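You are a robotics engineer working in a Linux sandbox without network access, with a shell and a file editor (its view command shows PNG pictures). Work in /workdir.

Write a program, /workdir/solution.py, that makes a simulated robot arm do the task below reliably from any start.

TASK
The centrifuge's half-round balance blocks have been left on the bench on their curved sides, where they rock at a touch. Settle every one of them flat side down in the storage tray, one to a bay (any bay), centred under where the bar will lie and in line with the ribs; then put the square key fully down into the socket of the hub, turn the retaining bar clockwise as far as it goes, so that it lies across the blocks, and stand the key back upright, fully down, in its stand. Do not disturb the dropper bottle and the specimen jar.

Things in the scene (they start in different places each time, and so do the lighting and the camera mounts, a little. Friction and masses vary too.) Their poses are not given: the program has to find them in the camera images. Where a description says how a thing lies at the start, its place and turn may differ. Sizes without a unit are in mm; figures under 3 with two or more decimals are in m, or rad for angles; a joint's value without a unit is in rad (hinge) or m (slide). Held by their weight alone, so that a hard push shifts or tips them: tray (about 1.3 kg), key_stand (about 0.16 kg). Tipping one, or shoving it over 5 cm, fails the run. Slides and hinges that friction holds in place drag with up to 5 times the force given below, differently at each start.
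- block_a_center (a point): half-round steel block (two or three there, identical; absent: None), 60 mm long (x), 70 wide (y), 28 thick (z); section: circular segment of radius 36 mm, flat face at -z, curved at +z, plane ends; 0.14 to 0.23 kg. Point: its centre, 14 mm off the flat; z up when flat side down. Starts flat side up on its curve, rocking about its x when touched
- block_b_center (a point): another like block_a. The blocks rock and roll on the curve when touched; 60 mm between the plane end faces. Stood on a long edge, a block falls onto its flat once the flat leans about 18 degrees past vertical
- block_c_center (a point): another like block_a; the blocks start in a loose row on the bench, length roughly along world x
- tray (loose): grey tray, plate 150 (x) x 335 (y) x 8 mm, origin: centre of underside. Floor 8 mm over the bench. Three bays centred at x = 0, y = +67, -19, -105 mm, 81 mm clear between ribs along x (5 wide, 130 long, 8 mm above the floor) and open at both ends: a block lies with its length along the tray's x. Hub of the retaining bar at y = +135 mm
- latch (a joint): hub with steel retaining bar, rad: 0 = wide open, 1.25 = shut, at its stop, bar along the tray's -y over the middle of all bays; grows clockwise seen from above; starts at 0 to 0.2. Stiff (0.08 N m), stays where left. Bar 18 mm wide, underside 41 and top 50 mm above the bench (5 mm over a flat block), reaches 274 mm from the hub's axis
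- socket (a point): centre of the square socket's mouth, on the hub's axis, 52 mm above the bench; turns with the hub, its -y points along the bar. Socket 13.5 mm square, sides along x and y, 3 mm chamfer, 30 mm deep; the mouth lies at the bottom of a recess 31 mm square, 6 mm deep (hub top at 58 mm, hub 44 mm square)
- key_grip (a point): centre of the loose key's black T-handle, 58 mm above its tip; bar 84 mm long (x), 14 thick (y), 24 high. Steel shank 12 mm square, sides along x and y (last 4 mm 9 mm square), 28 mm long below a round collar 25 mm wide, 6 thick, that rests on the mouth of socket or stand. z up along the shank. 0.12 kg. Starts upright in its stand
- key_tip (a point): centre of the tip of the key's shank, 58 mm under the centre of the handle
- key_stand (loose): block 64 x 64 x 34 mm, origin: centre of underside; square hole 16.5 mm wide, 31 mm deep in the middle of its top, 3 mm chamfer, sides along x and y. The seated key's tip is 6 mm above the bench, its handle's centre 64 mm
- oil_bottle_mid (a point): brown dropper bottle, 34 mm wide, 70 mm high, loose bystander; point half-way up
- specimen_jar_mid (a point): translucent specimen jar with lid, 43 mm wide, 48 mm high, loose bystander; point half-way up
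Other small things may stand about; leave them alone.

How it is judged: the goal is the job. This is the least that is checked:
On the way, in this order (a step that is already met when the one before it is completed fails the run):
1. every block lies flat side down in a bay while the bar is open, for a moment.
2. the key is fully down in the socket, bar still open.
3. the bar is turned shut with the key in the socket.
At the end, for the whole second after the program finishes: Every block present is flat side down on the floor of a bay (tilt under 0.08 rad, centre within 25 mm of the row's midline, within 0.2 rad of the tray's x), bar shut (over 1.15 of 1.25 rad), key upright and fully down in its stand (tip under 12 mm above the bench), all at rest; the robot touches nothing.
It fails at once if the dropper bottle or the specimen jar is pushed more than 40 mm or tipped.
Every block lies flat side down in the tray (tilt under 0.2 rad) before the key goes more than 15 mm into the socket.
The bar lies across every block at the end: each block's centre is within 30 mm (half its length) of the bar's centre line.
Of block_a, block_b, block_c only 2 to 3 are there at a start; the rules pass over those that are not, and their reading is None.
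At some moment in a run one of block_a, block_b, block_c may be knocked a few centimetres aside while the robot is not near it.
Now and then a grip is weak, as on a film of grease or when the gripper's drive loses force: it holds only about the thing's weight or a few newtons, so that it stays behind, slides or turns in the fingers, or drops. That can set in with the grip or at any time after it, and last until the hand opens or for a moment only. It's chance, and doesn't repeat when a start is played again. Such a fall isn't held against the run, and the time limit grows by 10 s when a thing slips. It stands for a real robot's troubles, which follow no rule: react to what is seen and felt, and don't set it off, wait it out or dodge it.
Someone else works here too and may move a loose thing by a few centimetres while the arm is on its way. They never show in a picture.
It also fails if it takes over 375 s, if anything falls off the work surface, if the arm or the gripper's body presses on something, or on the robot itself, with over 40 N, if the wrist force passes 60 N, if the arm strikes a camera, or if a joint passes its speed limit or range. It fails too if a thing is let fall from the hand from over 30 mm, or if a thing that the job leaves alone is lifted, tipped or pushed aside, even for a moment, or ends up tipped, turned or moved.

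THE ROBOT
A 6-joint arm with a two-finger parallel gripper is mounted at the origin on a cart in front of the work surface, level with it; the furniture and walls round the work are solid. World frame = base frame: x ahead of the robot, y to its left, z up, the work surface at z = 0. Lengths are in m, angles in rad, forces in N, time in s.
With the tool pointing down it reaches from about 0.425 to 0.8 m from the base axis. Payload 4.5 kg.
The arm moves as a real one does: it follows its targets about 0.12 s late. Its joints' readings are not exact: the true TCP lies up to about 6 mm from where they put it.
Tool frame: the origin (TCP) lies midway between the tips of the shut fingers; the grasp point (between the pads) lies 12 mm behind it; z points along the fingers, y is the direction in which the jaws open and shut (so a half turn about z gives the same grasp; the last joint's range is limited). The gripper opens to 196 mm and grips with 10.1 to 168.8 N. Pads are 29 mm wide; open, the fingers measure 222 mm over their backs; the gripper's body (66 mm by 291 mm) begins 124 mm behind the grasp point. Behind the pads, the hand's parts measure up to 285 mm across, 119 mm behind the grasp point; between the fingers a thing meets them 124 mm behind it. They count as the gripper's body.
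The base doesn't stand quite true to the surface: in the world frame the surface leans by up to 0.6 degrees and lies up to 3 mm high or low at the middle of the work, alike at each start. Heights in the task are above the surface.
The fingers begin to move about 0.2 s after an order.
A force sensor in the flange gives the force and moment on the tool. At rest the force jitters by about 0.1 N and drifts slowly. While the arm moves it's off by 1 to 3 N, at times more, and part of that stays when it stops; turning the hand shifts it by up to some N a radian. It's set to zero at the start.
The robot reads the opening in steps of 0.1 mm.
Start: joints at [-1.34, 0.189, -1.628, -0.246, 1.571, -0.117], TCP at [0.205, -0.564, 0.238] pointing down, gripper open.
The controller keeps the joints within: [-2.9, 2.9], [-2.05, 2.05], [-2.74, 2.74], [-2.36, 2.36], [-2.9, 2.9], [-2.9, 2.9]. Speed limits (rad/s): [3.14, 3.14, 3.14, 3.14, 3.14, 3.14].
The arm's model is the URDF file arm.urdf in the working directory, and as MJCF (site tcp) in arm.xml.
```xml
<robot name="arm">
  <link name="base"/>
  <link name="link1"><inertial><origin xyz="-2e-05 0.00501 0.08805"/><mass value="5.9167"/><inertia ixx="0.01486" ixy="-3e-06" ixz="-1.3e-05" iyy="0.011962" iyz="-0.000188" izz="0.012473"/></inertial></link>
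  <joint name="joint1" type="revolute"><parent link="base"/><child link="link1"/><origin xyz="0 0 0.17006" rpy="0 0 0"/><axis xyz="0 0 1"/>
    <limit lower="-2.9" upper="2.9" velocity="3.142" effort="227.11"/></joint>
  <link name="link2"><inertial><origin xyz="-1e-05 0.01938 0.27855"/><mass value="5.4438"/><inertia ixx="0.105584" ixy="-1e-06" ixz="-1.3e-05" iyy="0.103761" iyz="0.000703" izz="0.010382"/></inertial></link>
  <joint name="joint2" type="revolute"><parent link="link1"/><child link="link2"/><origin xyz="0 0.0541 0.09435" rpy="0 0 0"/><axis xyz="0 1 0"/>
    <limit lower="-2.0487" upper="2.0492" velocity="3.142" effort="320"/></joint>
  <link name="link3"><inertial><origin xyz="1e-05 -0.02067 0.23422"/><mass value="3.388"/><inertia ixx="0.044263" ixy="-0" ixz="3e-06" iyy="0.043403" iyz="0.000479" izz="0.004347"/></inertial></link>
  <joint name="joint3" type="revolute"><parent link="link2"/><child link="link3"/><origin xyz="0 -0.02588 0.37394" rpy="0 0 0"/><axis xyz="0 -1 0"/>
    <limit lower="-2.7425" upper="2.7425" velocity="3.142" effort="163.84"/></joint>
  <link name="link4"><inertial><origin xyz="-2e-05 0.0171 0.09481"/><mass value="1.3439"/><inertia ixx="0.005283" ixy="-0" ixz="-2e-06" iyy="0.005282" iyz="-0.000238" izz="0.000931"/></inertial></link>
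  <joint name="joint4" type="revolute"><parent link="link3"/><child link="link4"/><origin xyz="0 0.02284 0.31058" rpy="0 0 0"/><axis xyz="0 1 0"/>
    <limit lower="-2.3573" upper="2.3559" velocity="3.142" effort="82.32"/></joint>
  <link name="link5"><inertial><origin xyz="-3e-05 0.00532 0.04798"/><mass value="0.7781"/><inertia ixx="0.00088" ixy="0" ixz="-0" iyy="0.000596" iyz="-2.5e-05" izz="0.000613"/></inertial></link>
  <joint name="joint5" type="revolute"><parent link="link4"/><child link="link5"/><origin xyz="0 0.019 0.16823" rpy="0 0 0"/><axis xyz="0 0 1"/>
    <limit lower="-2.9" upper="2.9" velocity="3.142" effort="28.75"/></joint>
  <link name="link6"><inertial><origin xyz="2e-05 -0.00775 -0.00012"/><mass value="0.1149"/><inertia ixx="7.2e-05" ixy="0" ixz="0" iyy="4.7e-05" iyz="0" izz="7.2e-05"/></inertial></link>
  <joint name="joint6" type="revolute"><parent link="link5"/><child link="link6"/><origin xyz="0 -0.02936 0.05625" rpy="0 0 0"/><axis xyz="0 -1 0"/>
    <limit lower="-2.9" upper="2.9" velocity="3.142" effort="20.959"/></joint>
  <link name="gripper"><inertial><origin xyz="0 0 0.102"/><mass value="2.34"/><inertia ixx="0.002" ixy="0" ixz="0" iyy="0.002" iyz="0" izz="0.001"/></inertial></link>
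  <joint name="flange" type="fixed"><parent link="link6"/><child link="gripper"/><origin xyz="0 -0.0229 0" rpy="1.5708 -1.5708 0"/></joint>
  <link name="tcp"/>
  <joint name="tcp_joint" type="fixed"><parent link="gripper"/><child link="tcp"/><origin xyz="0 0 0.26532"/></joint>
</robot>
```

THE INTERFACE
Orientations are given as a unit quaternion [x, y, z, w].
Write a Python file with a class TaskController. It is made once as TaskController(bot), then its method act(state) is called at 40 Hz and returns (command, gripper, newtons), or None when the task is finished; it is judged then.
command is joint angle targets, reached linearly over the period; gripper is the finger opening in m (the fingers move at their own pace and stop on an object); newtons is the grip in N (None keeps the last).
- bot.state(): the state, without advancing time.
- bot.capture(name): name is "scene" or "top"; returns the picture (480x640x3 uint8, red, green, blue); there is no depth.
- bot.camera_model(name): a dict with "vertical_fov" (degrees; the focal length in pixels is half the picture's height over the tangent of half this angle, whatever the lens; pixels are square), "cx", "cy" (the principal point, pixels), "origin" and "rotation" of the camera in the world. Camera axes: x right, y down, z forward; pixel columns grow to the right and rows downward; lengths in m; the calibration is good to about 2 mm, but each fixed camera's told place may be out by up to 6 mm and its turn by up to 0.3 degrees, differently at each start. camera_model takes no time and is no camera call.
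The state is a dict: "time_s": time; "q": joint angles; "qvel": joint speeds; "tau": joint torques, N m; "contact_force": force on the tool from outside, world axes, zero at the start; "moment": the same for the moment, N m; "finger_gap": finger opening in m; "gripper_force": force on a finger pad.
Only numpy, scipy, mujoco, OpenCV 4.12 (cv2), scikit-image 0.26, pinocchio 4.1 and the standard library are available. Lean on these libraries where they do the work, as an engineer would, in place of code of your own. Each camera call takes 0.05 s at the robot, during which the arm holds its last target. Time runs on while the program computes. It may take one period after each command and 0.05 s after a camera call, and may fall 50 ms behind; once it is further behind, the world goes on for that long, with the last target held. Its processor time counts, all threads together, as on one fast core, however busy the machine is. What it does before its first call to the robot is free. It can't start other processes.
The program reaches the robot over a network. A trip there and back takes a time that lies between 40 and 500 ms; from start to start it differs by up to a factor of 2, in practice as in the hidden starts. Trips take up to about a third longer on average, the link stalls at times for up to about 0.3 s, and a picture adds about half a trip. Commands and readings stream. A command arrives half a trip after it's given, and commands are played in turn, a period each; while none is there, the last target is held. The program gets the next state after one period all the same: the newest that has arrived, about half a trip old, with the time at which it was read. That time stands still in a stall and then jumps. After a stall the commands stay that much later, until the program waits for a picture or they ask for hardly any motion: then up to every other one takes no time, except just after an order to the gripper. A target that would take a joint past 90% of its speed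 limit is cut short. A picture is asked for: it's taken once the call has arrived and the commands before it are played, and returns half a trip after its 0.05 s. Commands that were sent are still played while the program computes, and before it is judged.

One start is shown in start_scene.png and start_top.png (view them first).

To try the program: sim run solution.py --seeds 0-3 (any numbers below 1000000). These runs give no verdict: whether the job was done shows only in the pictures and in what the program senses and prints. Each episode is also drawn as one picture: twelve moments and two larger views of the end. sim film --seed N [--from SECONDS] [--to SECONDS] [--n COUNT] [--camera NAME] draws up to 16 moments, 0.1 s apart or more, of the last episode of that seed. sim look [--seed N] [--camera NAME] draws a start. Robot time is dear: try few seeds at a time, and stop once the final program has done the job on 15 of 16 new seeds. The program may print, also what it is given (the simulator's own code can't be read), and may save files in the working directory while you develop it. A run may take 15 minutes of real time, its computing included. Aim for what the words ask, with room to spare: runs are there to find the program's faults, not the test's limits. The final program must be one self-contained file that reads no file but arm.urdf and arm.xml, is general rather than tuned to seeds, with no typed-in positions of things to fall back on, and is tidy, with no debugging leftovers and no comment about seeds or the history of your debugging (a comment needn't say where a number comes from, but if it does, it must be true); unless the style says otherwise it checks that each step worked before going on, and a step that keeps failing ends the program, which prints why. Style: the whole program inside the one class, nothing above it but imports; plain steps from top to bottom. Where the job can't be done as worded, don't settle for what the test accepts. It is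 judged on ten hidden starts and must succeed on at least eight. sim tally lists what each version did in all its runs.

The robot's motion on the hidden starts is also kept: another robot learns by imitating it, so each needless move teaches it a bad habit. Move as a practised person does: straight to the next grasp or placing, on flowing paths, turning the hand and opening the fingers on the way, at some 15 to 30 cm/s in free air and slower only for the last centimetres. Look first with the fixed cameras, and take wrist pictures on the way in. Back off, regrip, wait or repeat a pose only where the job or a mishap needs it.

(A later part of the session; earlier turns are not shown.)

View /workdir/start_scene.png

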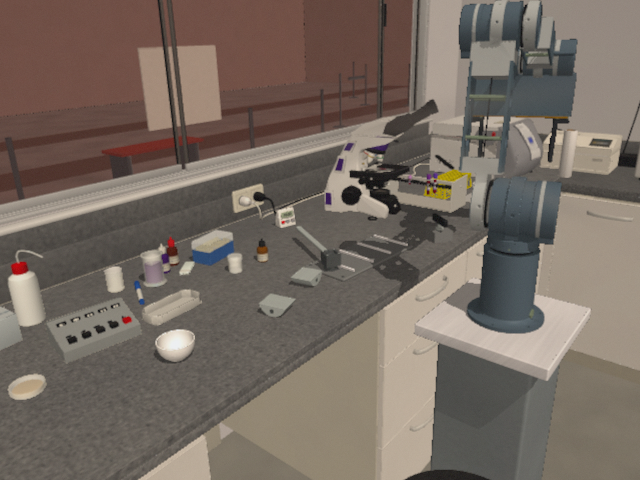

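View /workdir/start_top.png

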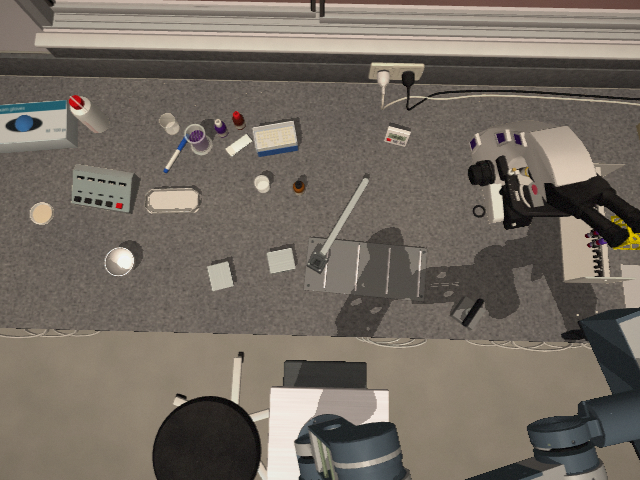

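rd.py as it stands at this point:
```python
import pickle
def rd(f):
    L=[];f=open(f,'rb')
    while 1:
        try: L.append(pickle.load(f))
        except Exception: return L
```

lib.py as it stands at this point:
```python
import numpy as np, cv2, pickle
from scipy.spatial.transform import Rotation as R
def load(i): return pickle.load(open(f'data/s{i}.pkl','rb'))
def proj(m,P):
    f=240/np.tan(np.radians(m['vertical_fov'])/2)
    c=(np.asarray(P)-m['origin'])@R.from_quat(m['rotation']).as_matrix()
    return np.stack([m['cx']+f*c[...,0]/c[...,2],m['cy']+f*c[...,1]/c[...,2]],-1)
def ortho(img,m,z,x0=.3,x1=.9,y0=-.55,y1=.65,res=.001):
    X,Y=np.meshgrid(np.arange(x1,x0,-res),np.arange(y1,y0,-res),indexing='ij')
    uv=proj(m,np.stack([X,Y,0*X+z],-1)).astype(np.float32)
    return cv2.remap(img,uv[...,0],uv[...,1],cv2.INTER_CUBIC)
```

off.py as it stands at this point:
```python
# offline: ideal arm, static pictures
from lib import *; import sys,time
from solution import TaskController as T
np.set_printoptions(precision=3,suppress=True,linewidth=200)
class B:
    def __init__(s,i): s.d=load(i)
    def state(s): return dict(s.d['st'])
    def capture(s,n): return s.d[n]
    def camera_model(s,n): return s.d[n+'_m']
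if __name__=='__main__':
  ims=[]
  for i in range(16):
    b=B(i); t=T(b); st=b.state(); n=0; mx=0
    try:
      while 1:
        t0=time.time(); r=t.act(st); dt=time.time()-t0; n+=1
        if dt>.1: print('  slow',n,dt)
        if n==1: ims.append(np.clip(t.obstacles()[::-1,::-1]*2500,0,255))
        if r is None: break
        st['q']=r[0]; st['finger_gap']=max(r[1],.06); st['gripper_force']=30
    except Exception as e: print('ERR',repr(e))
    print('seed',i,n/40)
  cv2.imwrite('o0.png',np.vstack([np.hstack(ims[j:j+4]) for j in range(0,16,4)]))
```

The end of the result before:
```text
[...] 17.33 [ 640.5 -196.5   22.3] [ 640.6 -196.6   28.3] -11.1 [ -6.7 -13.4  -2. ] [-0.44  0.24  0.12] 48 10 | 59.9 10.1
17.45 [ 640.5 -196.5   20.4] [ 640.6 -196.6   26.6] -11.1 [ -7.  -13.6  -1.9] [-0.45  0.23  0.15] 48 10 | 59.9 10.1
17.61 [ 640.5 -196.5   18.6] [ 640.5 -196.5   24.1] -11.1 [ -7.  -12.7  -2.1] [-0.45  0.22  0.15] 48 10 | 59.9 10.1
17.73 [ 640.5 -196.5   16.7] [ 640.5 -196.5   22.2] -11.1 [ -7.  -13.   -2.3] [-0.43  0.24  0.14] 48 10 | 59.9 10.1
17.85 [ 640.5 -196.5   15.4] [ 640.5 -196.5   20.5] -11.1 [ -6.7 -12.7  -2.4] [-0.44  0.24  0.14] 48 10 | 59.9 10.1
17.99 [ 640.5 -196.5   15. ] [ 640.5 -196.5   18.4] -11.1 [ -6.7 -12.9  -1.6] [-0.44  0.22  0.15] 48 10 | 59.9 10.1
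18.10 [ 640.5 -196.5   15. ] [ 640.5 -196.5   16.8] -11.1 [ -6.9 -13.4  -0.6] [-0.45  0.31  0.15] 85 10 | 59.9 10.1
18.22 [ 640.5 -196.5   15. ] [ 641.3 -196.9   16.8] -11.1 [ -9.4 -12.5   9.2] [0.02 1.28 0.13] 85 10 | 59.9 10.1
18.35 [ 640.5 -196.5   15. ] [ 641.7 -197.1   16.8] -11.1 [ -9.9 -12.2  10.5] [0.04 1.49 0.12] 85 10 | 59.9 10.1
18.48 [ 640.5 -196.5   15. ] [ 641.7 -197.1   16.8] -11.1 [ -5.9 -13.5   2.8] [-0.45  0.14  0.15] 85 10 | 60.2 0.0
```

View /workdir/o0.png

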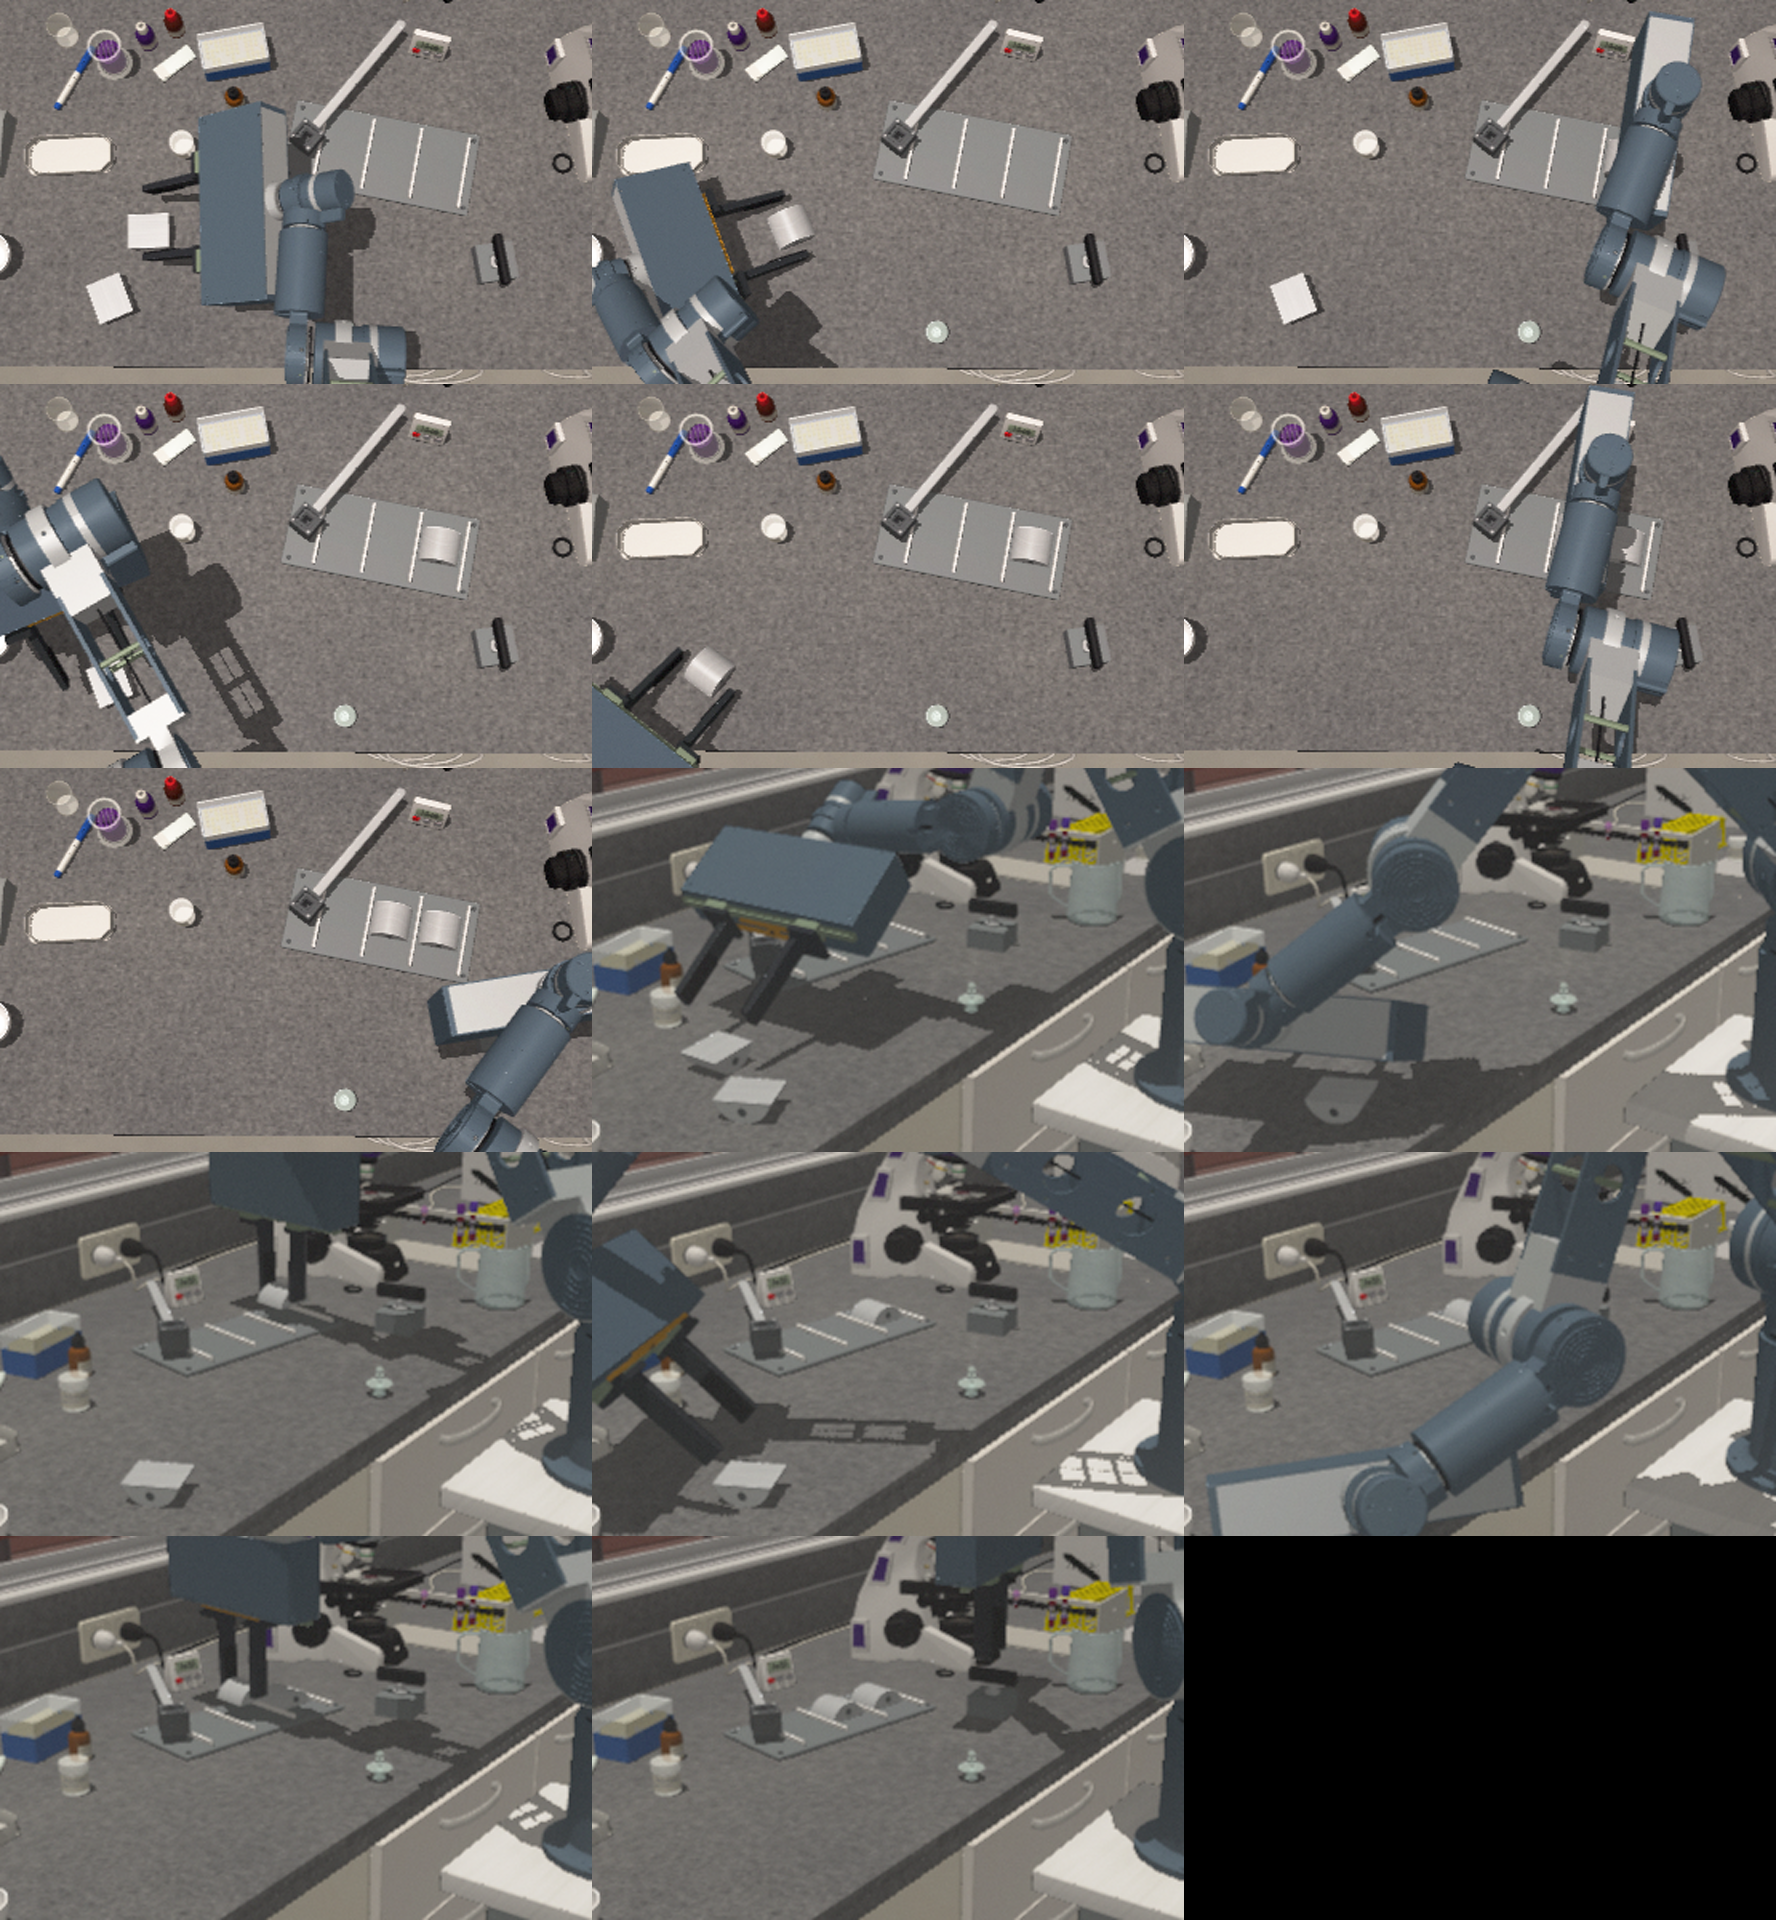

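```bash
cd /workdir; cat > ov.py <<'E'
from rd import *; from lib import *; from off import B,T
import scipy.optimize as so
t=T(B(0))
P=[r for r in rd('runs/s0.log') if r[0]=='pic']
def world(q,b,c):
    t.tcp(q); return c@t.data.xmat[b].reshape(3,3).T+t.data.xpos[b]
ims=[]
for k in (2,4,6,8,10,14,3,7):
    r=P[k]; v=t.make_view(r[2],r[3]); im=cv2.resize(r[2],None,fx=2,fy=2,interpolation=cv2.INTER_CUBIC)
    for b,c in t.arm_boxes+[(7,t.box((-.0145,.0145),np.array([0,.013])*s+s*r[4]['finger_gap']/2,(.13,.2653))) for s in (1,-1)]:
        px=t.project(v,world(r[5],b,c)); cv2.polylines(im,[cv2.convexHull((px*2+.5).astype(np.int32))],True,(255,255,0) if b==7 else (0,255,0))
    ims.append(im[60:760,100:1100])
cv2.imwrite('o0.png',np.vstack([np.hstack(ims[j:j+2]) for j in range(0,8,2)])[...,::-1])
E
python3 ov.py
```

View /workdir/o0.png

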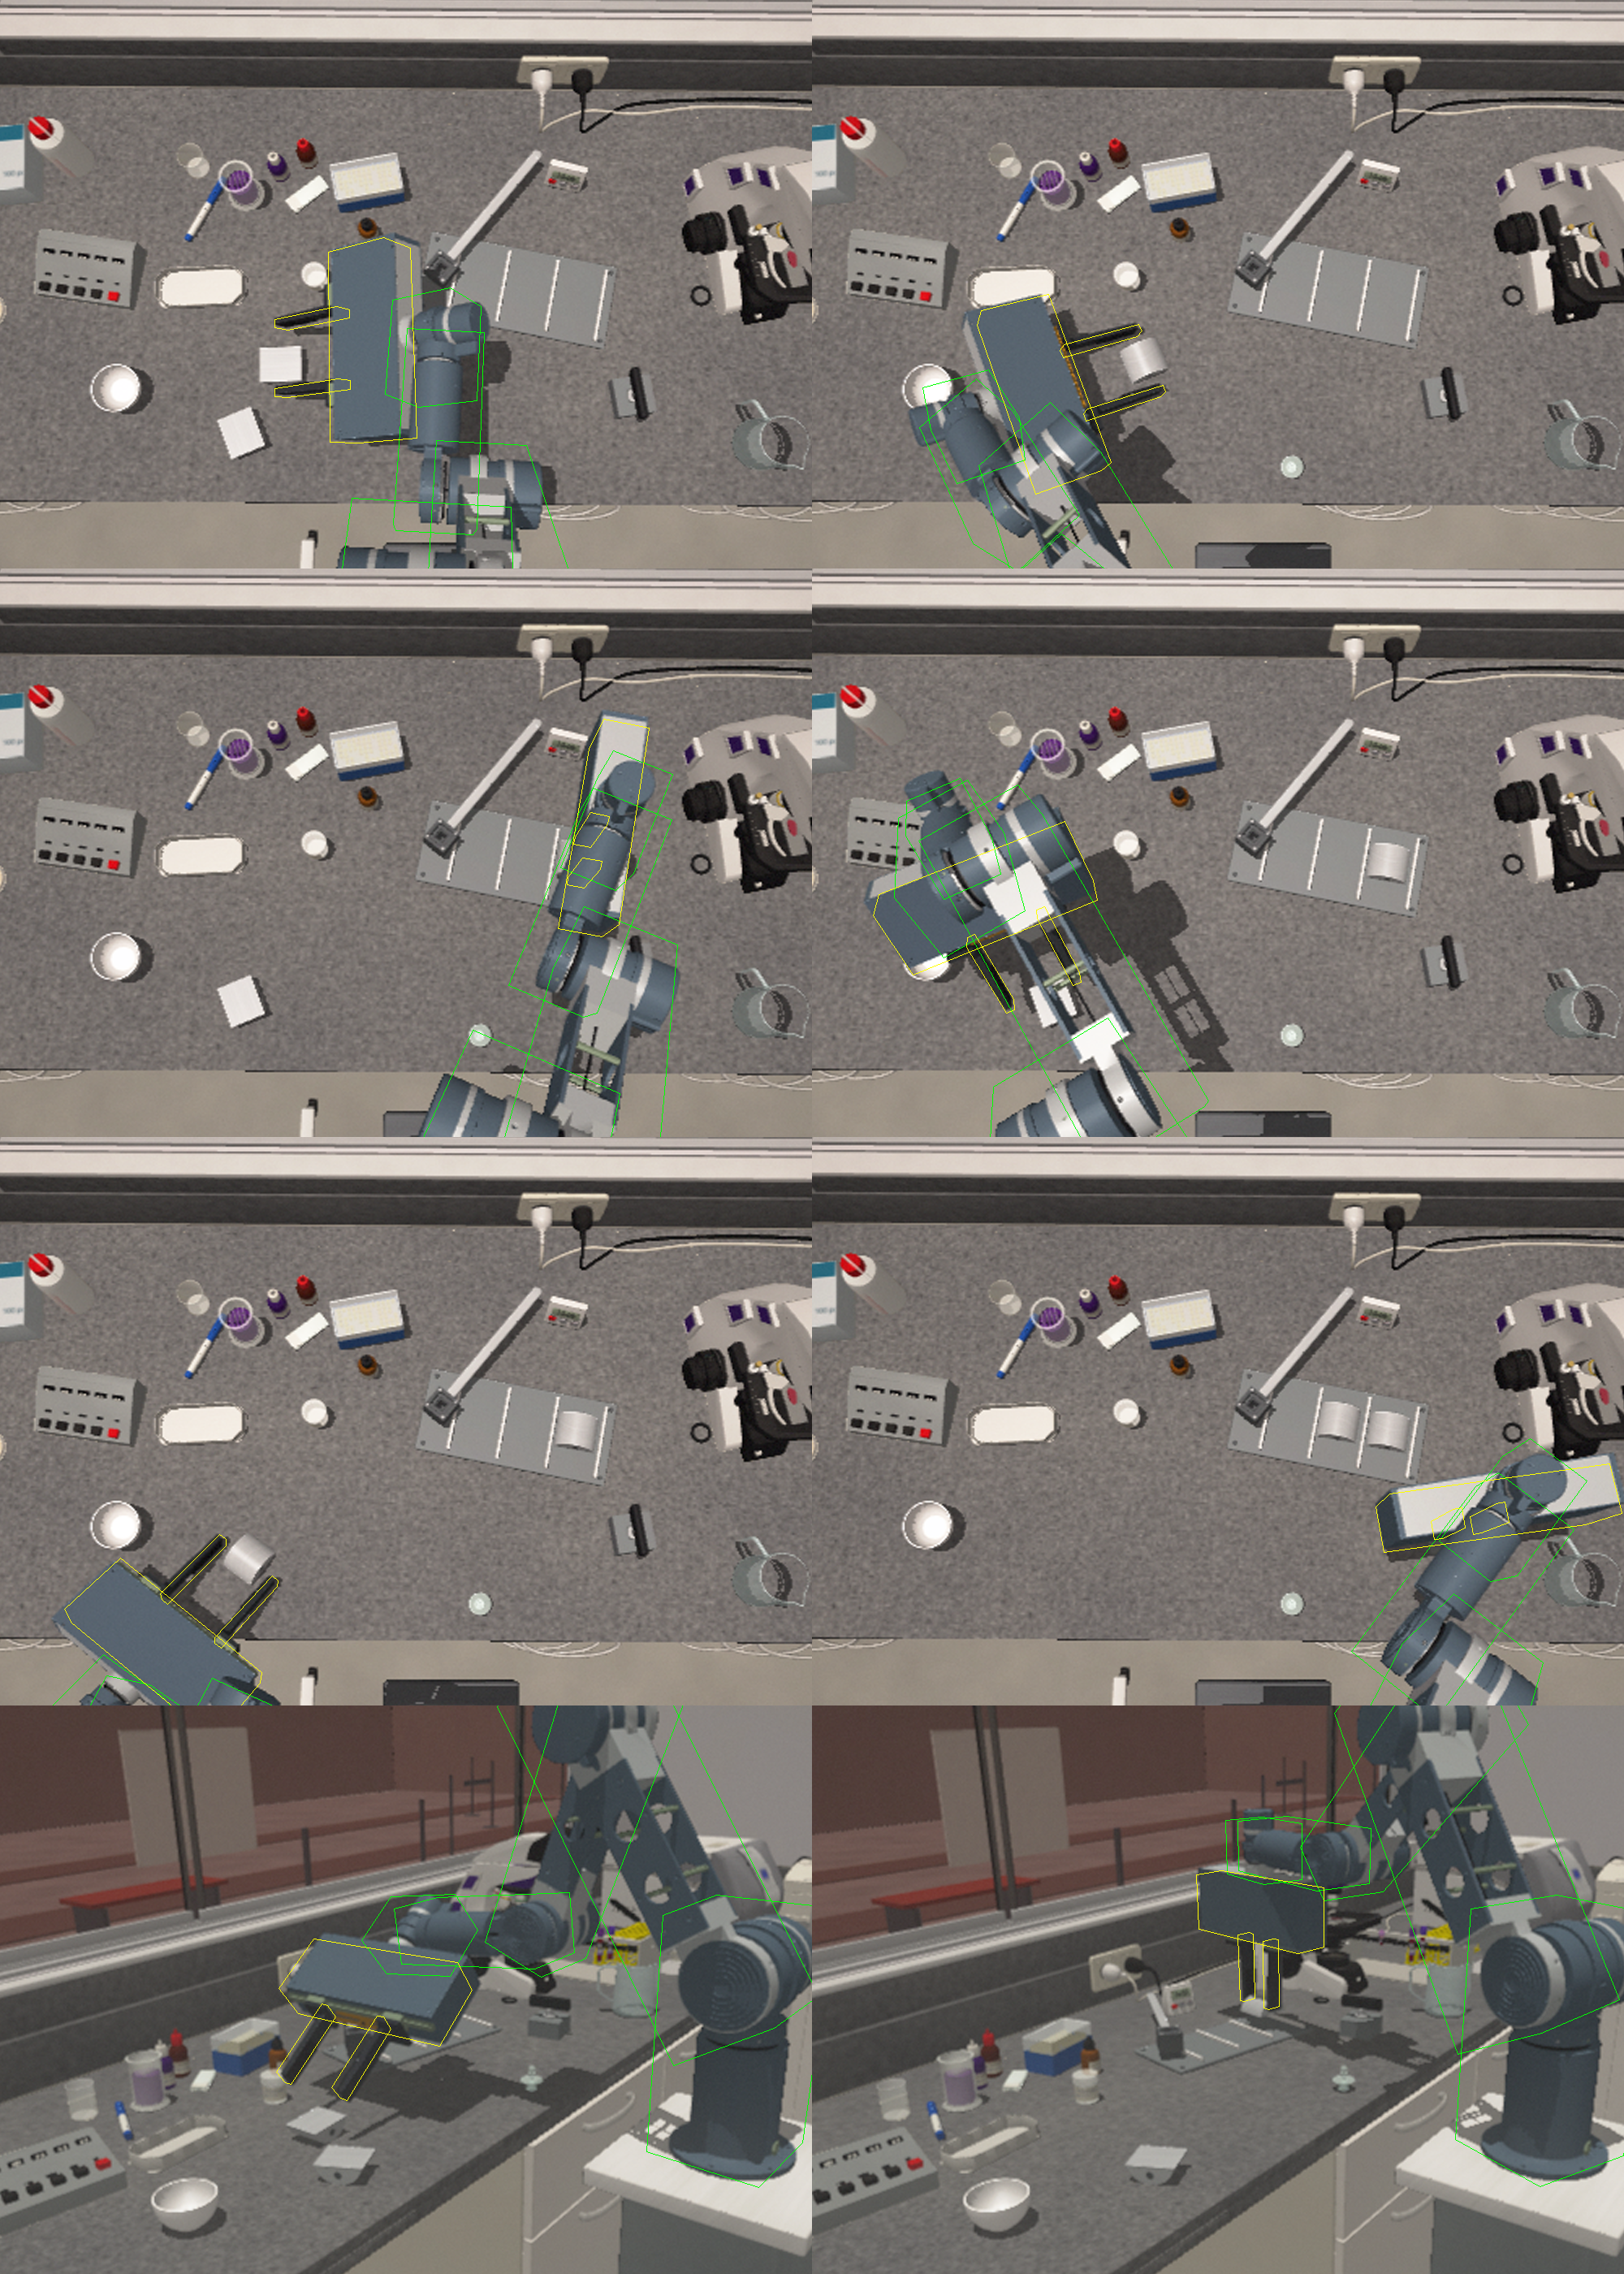

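```bash
cd /workdir; cat > ov2.py <<'E'
from rd import *; from lib import *; from off import B,T
import scipy.optimize as so
t=T(B(0))
P=[r for r in rd('runs/s0.log') if r[0]=='pic']
def world(q,b,c):
    t.tcp(q); return c@t.data.xmat[b].reshape(3,3).T+t.data.xpos[b]
def fit(k,parts):
    r=P[k]; v=t.make_view(r[2],r[3])
    for b,c in t.arm_boxes[:5]: cv2.fillConvexPoly(v['free'],cv2.convexHull(t.project(v,world(r[5],b,c)).astype(np.int32)),0)
    W=[(world(r[5],7,c),s) for c,s in parts]; c0=np.vstack([w for w,_ in W]).mean(0)*[1,1,0]
    f=t.fit(v,[(w-c0,s) for w,s in W],c0,.012); return (f[0]-c0)*1e3,f[1],f[2]
for k in (2,4,8,10):
    g=P[k][4]['finger_gap']
    print(k,fit(k,[(t.box((-.0145,.0145),np.array([0,.013])*s+s*g/2,(.17,.2653)),-1) for s in (1,-1)]))
for z in (-.005,0,.005):
  for hx,hy in ((.033,.1455),(.031,.143),(.030,.140),(.029,.138),(.028,.141)):
    print(z,hx,hy,*[('%s %.2f'%fit(k,[(t.box((-hx,hx),(-hy,hy),[z]),1)])[:2]) for k in (6,12,14,2,4)])
cv2.imwrite('o0.png',np.hstack([cv2.resize(P[14][2][200:290,460:620],None,fx=6,fy=6),cv2.resize(P[4][2][185:275,130:290],None,fx=6,fy=6)])[...,::-1])
E
python3 ov2.py
```

View /workdir/o0.png

```text
2 (array([ 4.   ,  2.5  , -3.213]), np.float64(0.705240728329627), np.float64(1.0))
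4 (array([3.75 , 5.5  , 3.173]), np.float64(0.6820751497156748), np.float64(1.0))
8 (array([ 15.   ,  13.5  , 160.034]), np.float64(0.7007572258910835), np.float64(0.25862068965517243))
10 (array([  3.   ,   5.   , -12.647]), np.float64(0.6958098553835339), np.float64(1.0))
-0.005 0.033 0.1455 [-3.75   6.    28.558] 0.74 [-4.75   7.25  18.479] 0.67 [ 5.    11.75  33.586] 0.59 [-5.     2.    27.298] 0.58 [-4.5   -3.     5.138] 0.60
-0.005 0.031 0.143 [-0.5    7.25  11.989] 0.76 [-1.25   9.25   1.713] 0.74 [ 6.     8.25  29.109] 0.74 [-2.25   3.5   19.109] 0.61 [-2.25  -3.75  17.432] 0.60
-0.005 0.03 0.14 [ 2.75  8.25 -1.75] 0.75 [ 2.    8.75 -1.75] 0.73 [ 6.25   8.5   26.247] 0.72 [ 0.75   4.25  12.423] 0.62 [ 0.25  -2.75  17.807] 0.60
-0.005 0.029 0.138 [  5.      9.25  -15.995] 0.71 [ 4.     9.25  -8.886] 0.69 [ 7.25   4.75  23.097] 0.69 [2.5   5.5   3.602] 0.61 [ 2.25 -2.   18.07] 0.60
-0.005 0.028 0.141 [  2.5    11.5   -27.886] 0.64 [ 1.    10.    -8.715] 0.62 [ 6.75   8.25  22.655] 0.57 [-0.5    6.    -1.764] 0.58 [-0.5  -3.25 19.46] 0.60
0 0.033 0.1455 [-1.25   4.75  26.878] 0.75 [-2.     7.    15.119] 0.68 [ 6.5    7.    36.949] 0.63 [-4.    -2.25  29.004] 0.58 [-5.75  0.25 18.84] 0.60
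0 0.031 0.143 [ 1.75   6.    11.989] 0.76 [ 1.     7.5   10.276] 0.74 [ 7.     6.75  29.109] 0.75 [-1.25  -0.25  15.635] 0.61 [-3.5    1.    19.175] 0.60
0 0.03 0.14 [ 5.    7.   -1.75] 0.74 [ 4.25   8.5   -7.001] 0.73 [ 7.75  3.   24.5 ] 0.72 [ 1.75   0.5   10.648] 0.62 [-0.25   2.25  19.587] 0.60
0 0.029 0.138 [  7.25    7.5   -10.663] 0.70 [ 6.25   7.5   -1.777] 0.68 [ 8.     3.    23.097] 0.68 [3.75  1.25  5.403] 0.60 [ 0.75  3.   18.07] 0.60
0 0.028 0.141 [  4.75   10.    -26.146] 0.63 [  3.75  10.75 -22.66] 0.62 [ 7.75   6.75  20.912] 0.54 [ 0.25   2.5   -7.055] 0.58 [-1.5   1.75 19.46] 0.60
0.005 0.033 0.1455 [ 1.     3.75  25.198] 0.75 [ 0.5    4.75  26.878] 0.68 [ 7.25  5.25 33.59] 0.68 [-2.75  -6.25  29.004] 0.58 [-7.5    5.5   15.415] 0.60
0.005 0.031 0.143 [4.    5.25  6.851] 0.76 [3.5   7.25  5.138] 0.74 [ 7.75   5.    27.397] 0.75 [-0.25  -4.25  15.635] 0.61 [-5.     5.75  20.918] 0.60
0.005 0.03 0.14 [ 7.25  5.75 -3.5 ] 0.74 [ 6.75   7.75  -8.752] 0.73 [ 8.75  1.25 24.5 ] 0.73 [ 2.75  -3.25   8.873] 0.61 [-2.     7.    19.587] 0.60
0.005 0.029 0.138 [  9.5     6.75  -15.995] 0.69 [  8.5    7.75 -12.44] 0.68 [ 9.     1.25  23.097] 0.66 [ 4.75  -2.5    3.602] 0.60 [-0.25   7.75  19.877] 0.60
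0.005 0.028 0.141 [  7.      9.25  -29.633] 0.62 [  6.    10.   -22.66] 0.61 [10.     1.75  10.456] 0.54 [ 1.75  -2.    -1.764] 0.58 [-3.25   6.75  17.691] 0.60
```

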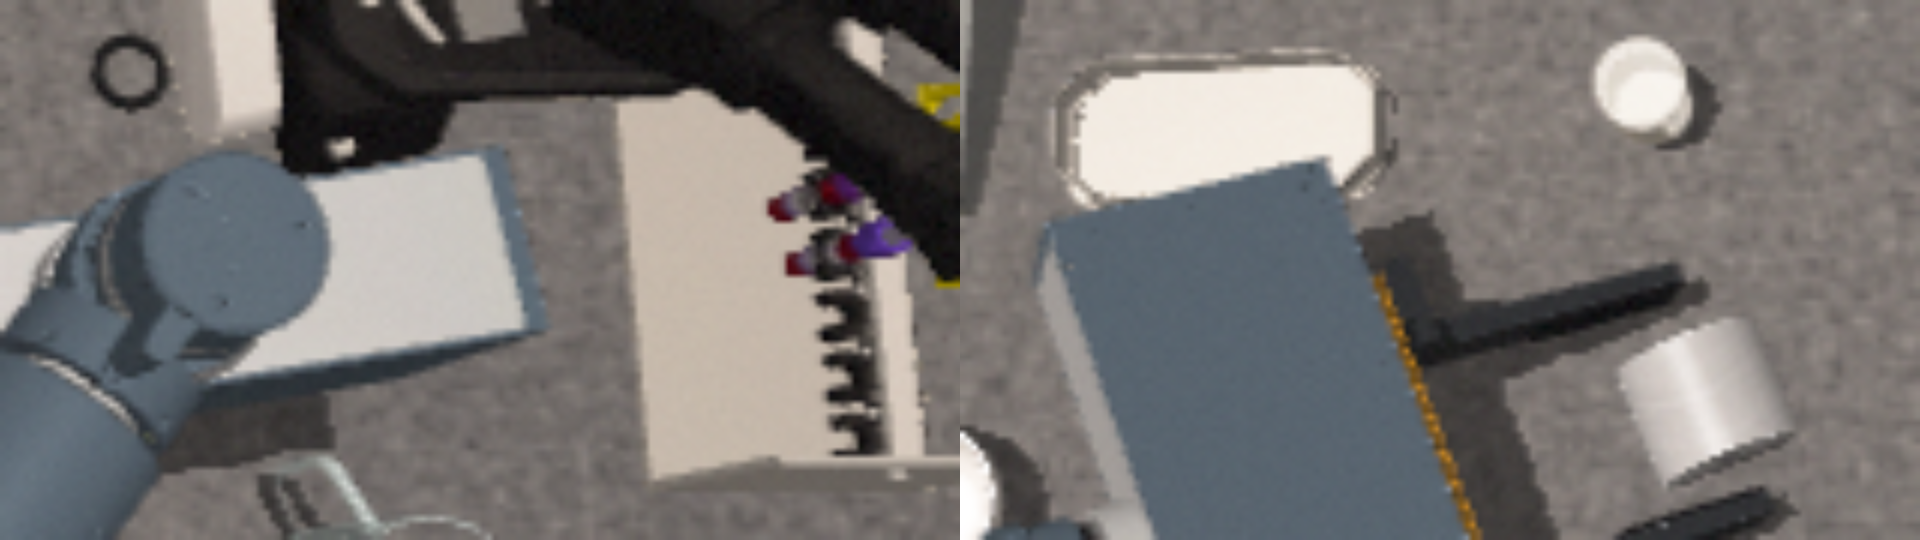

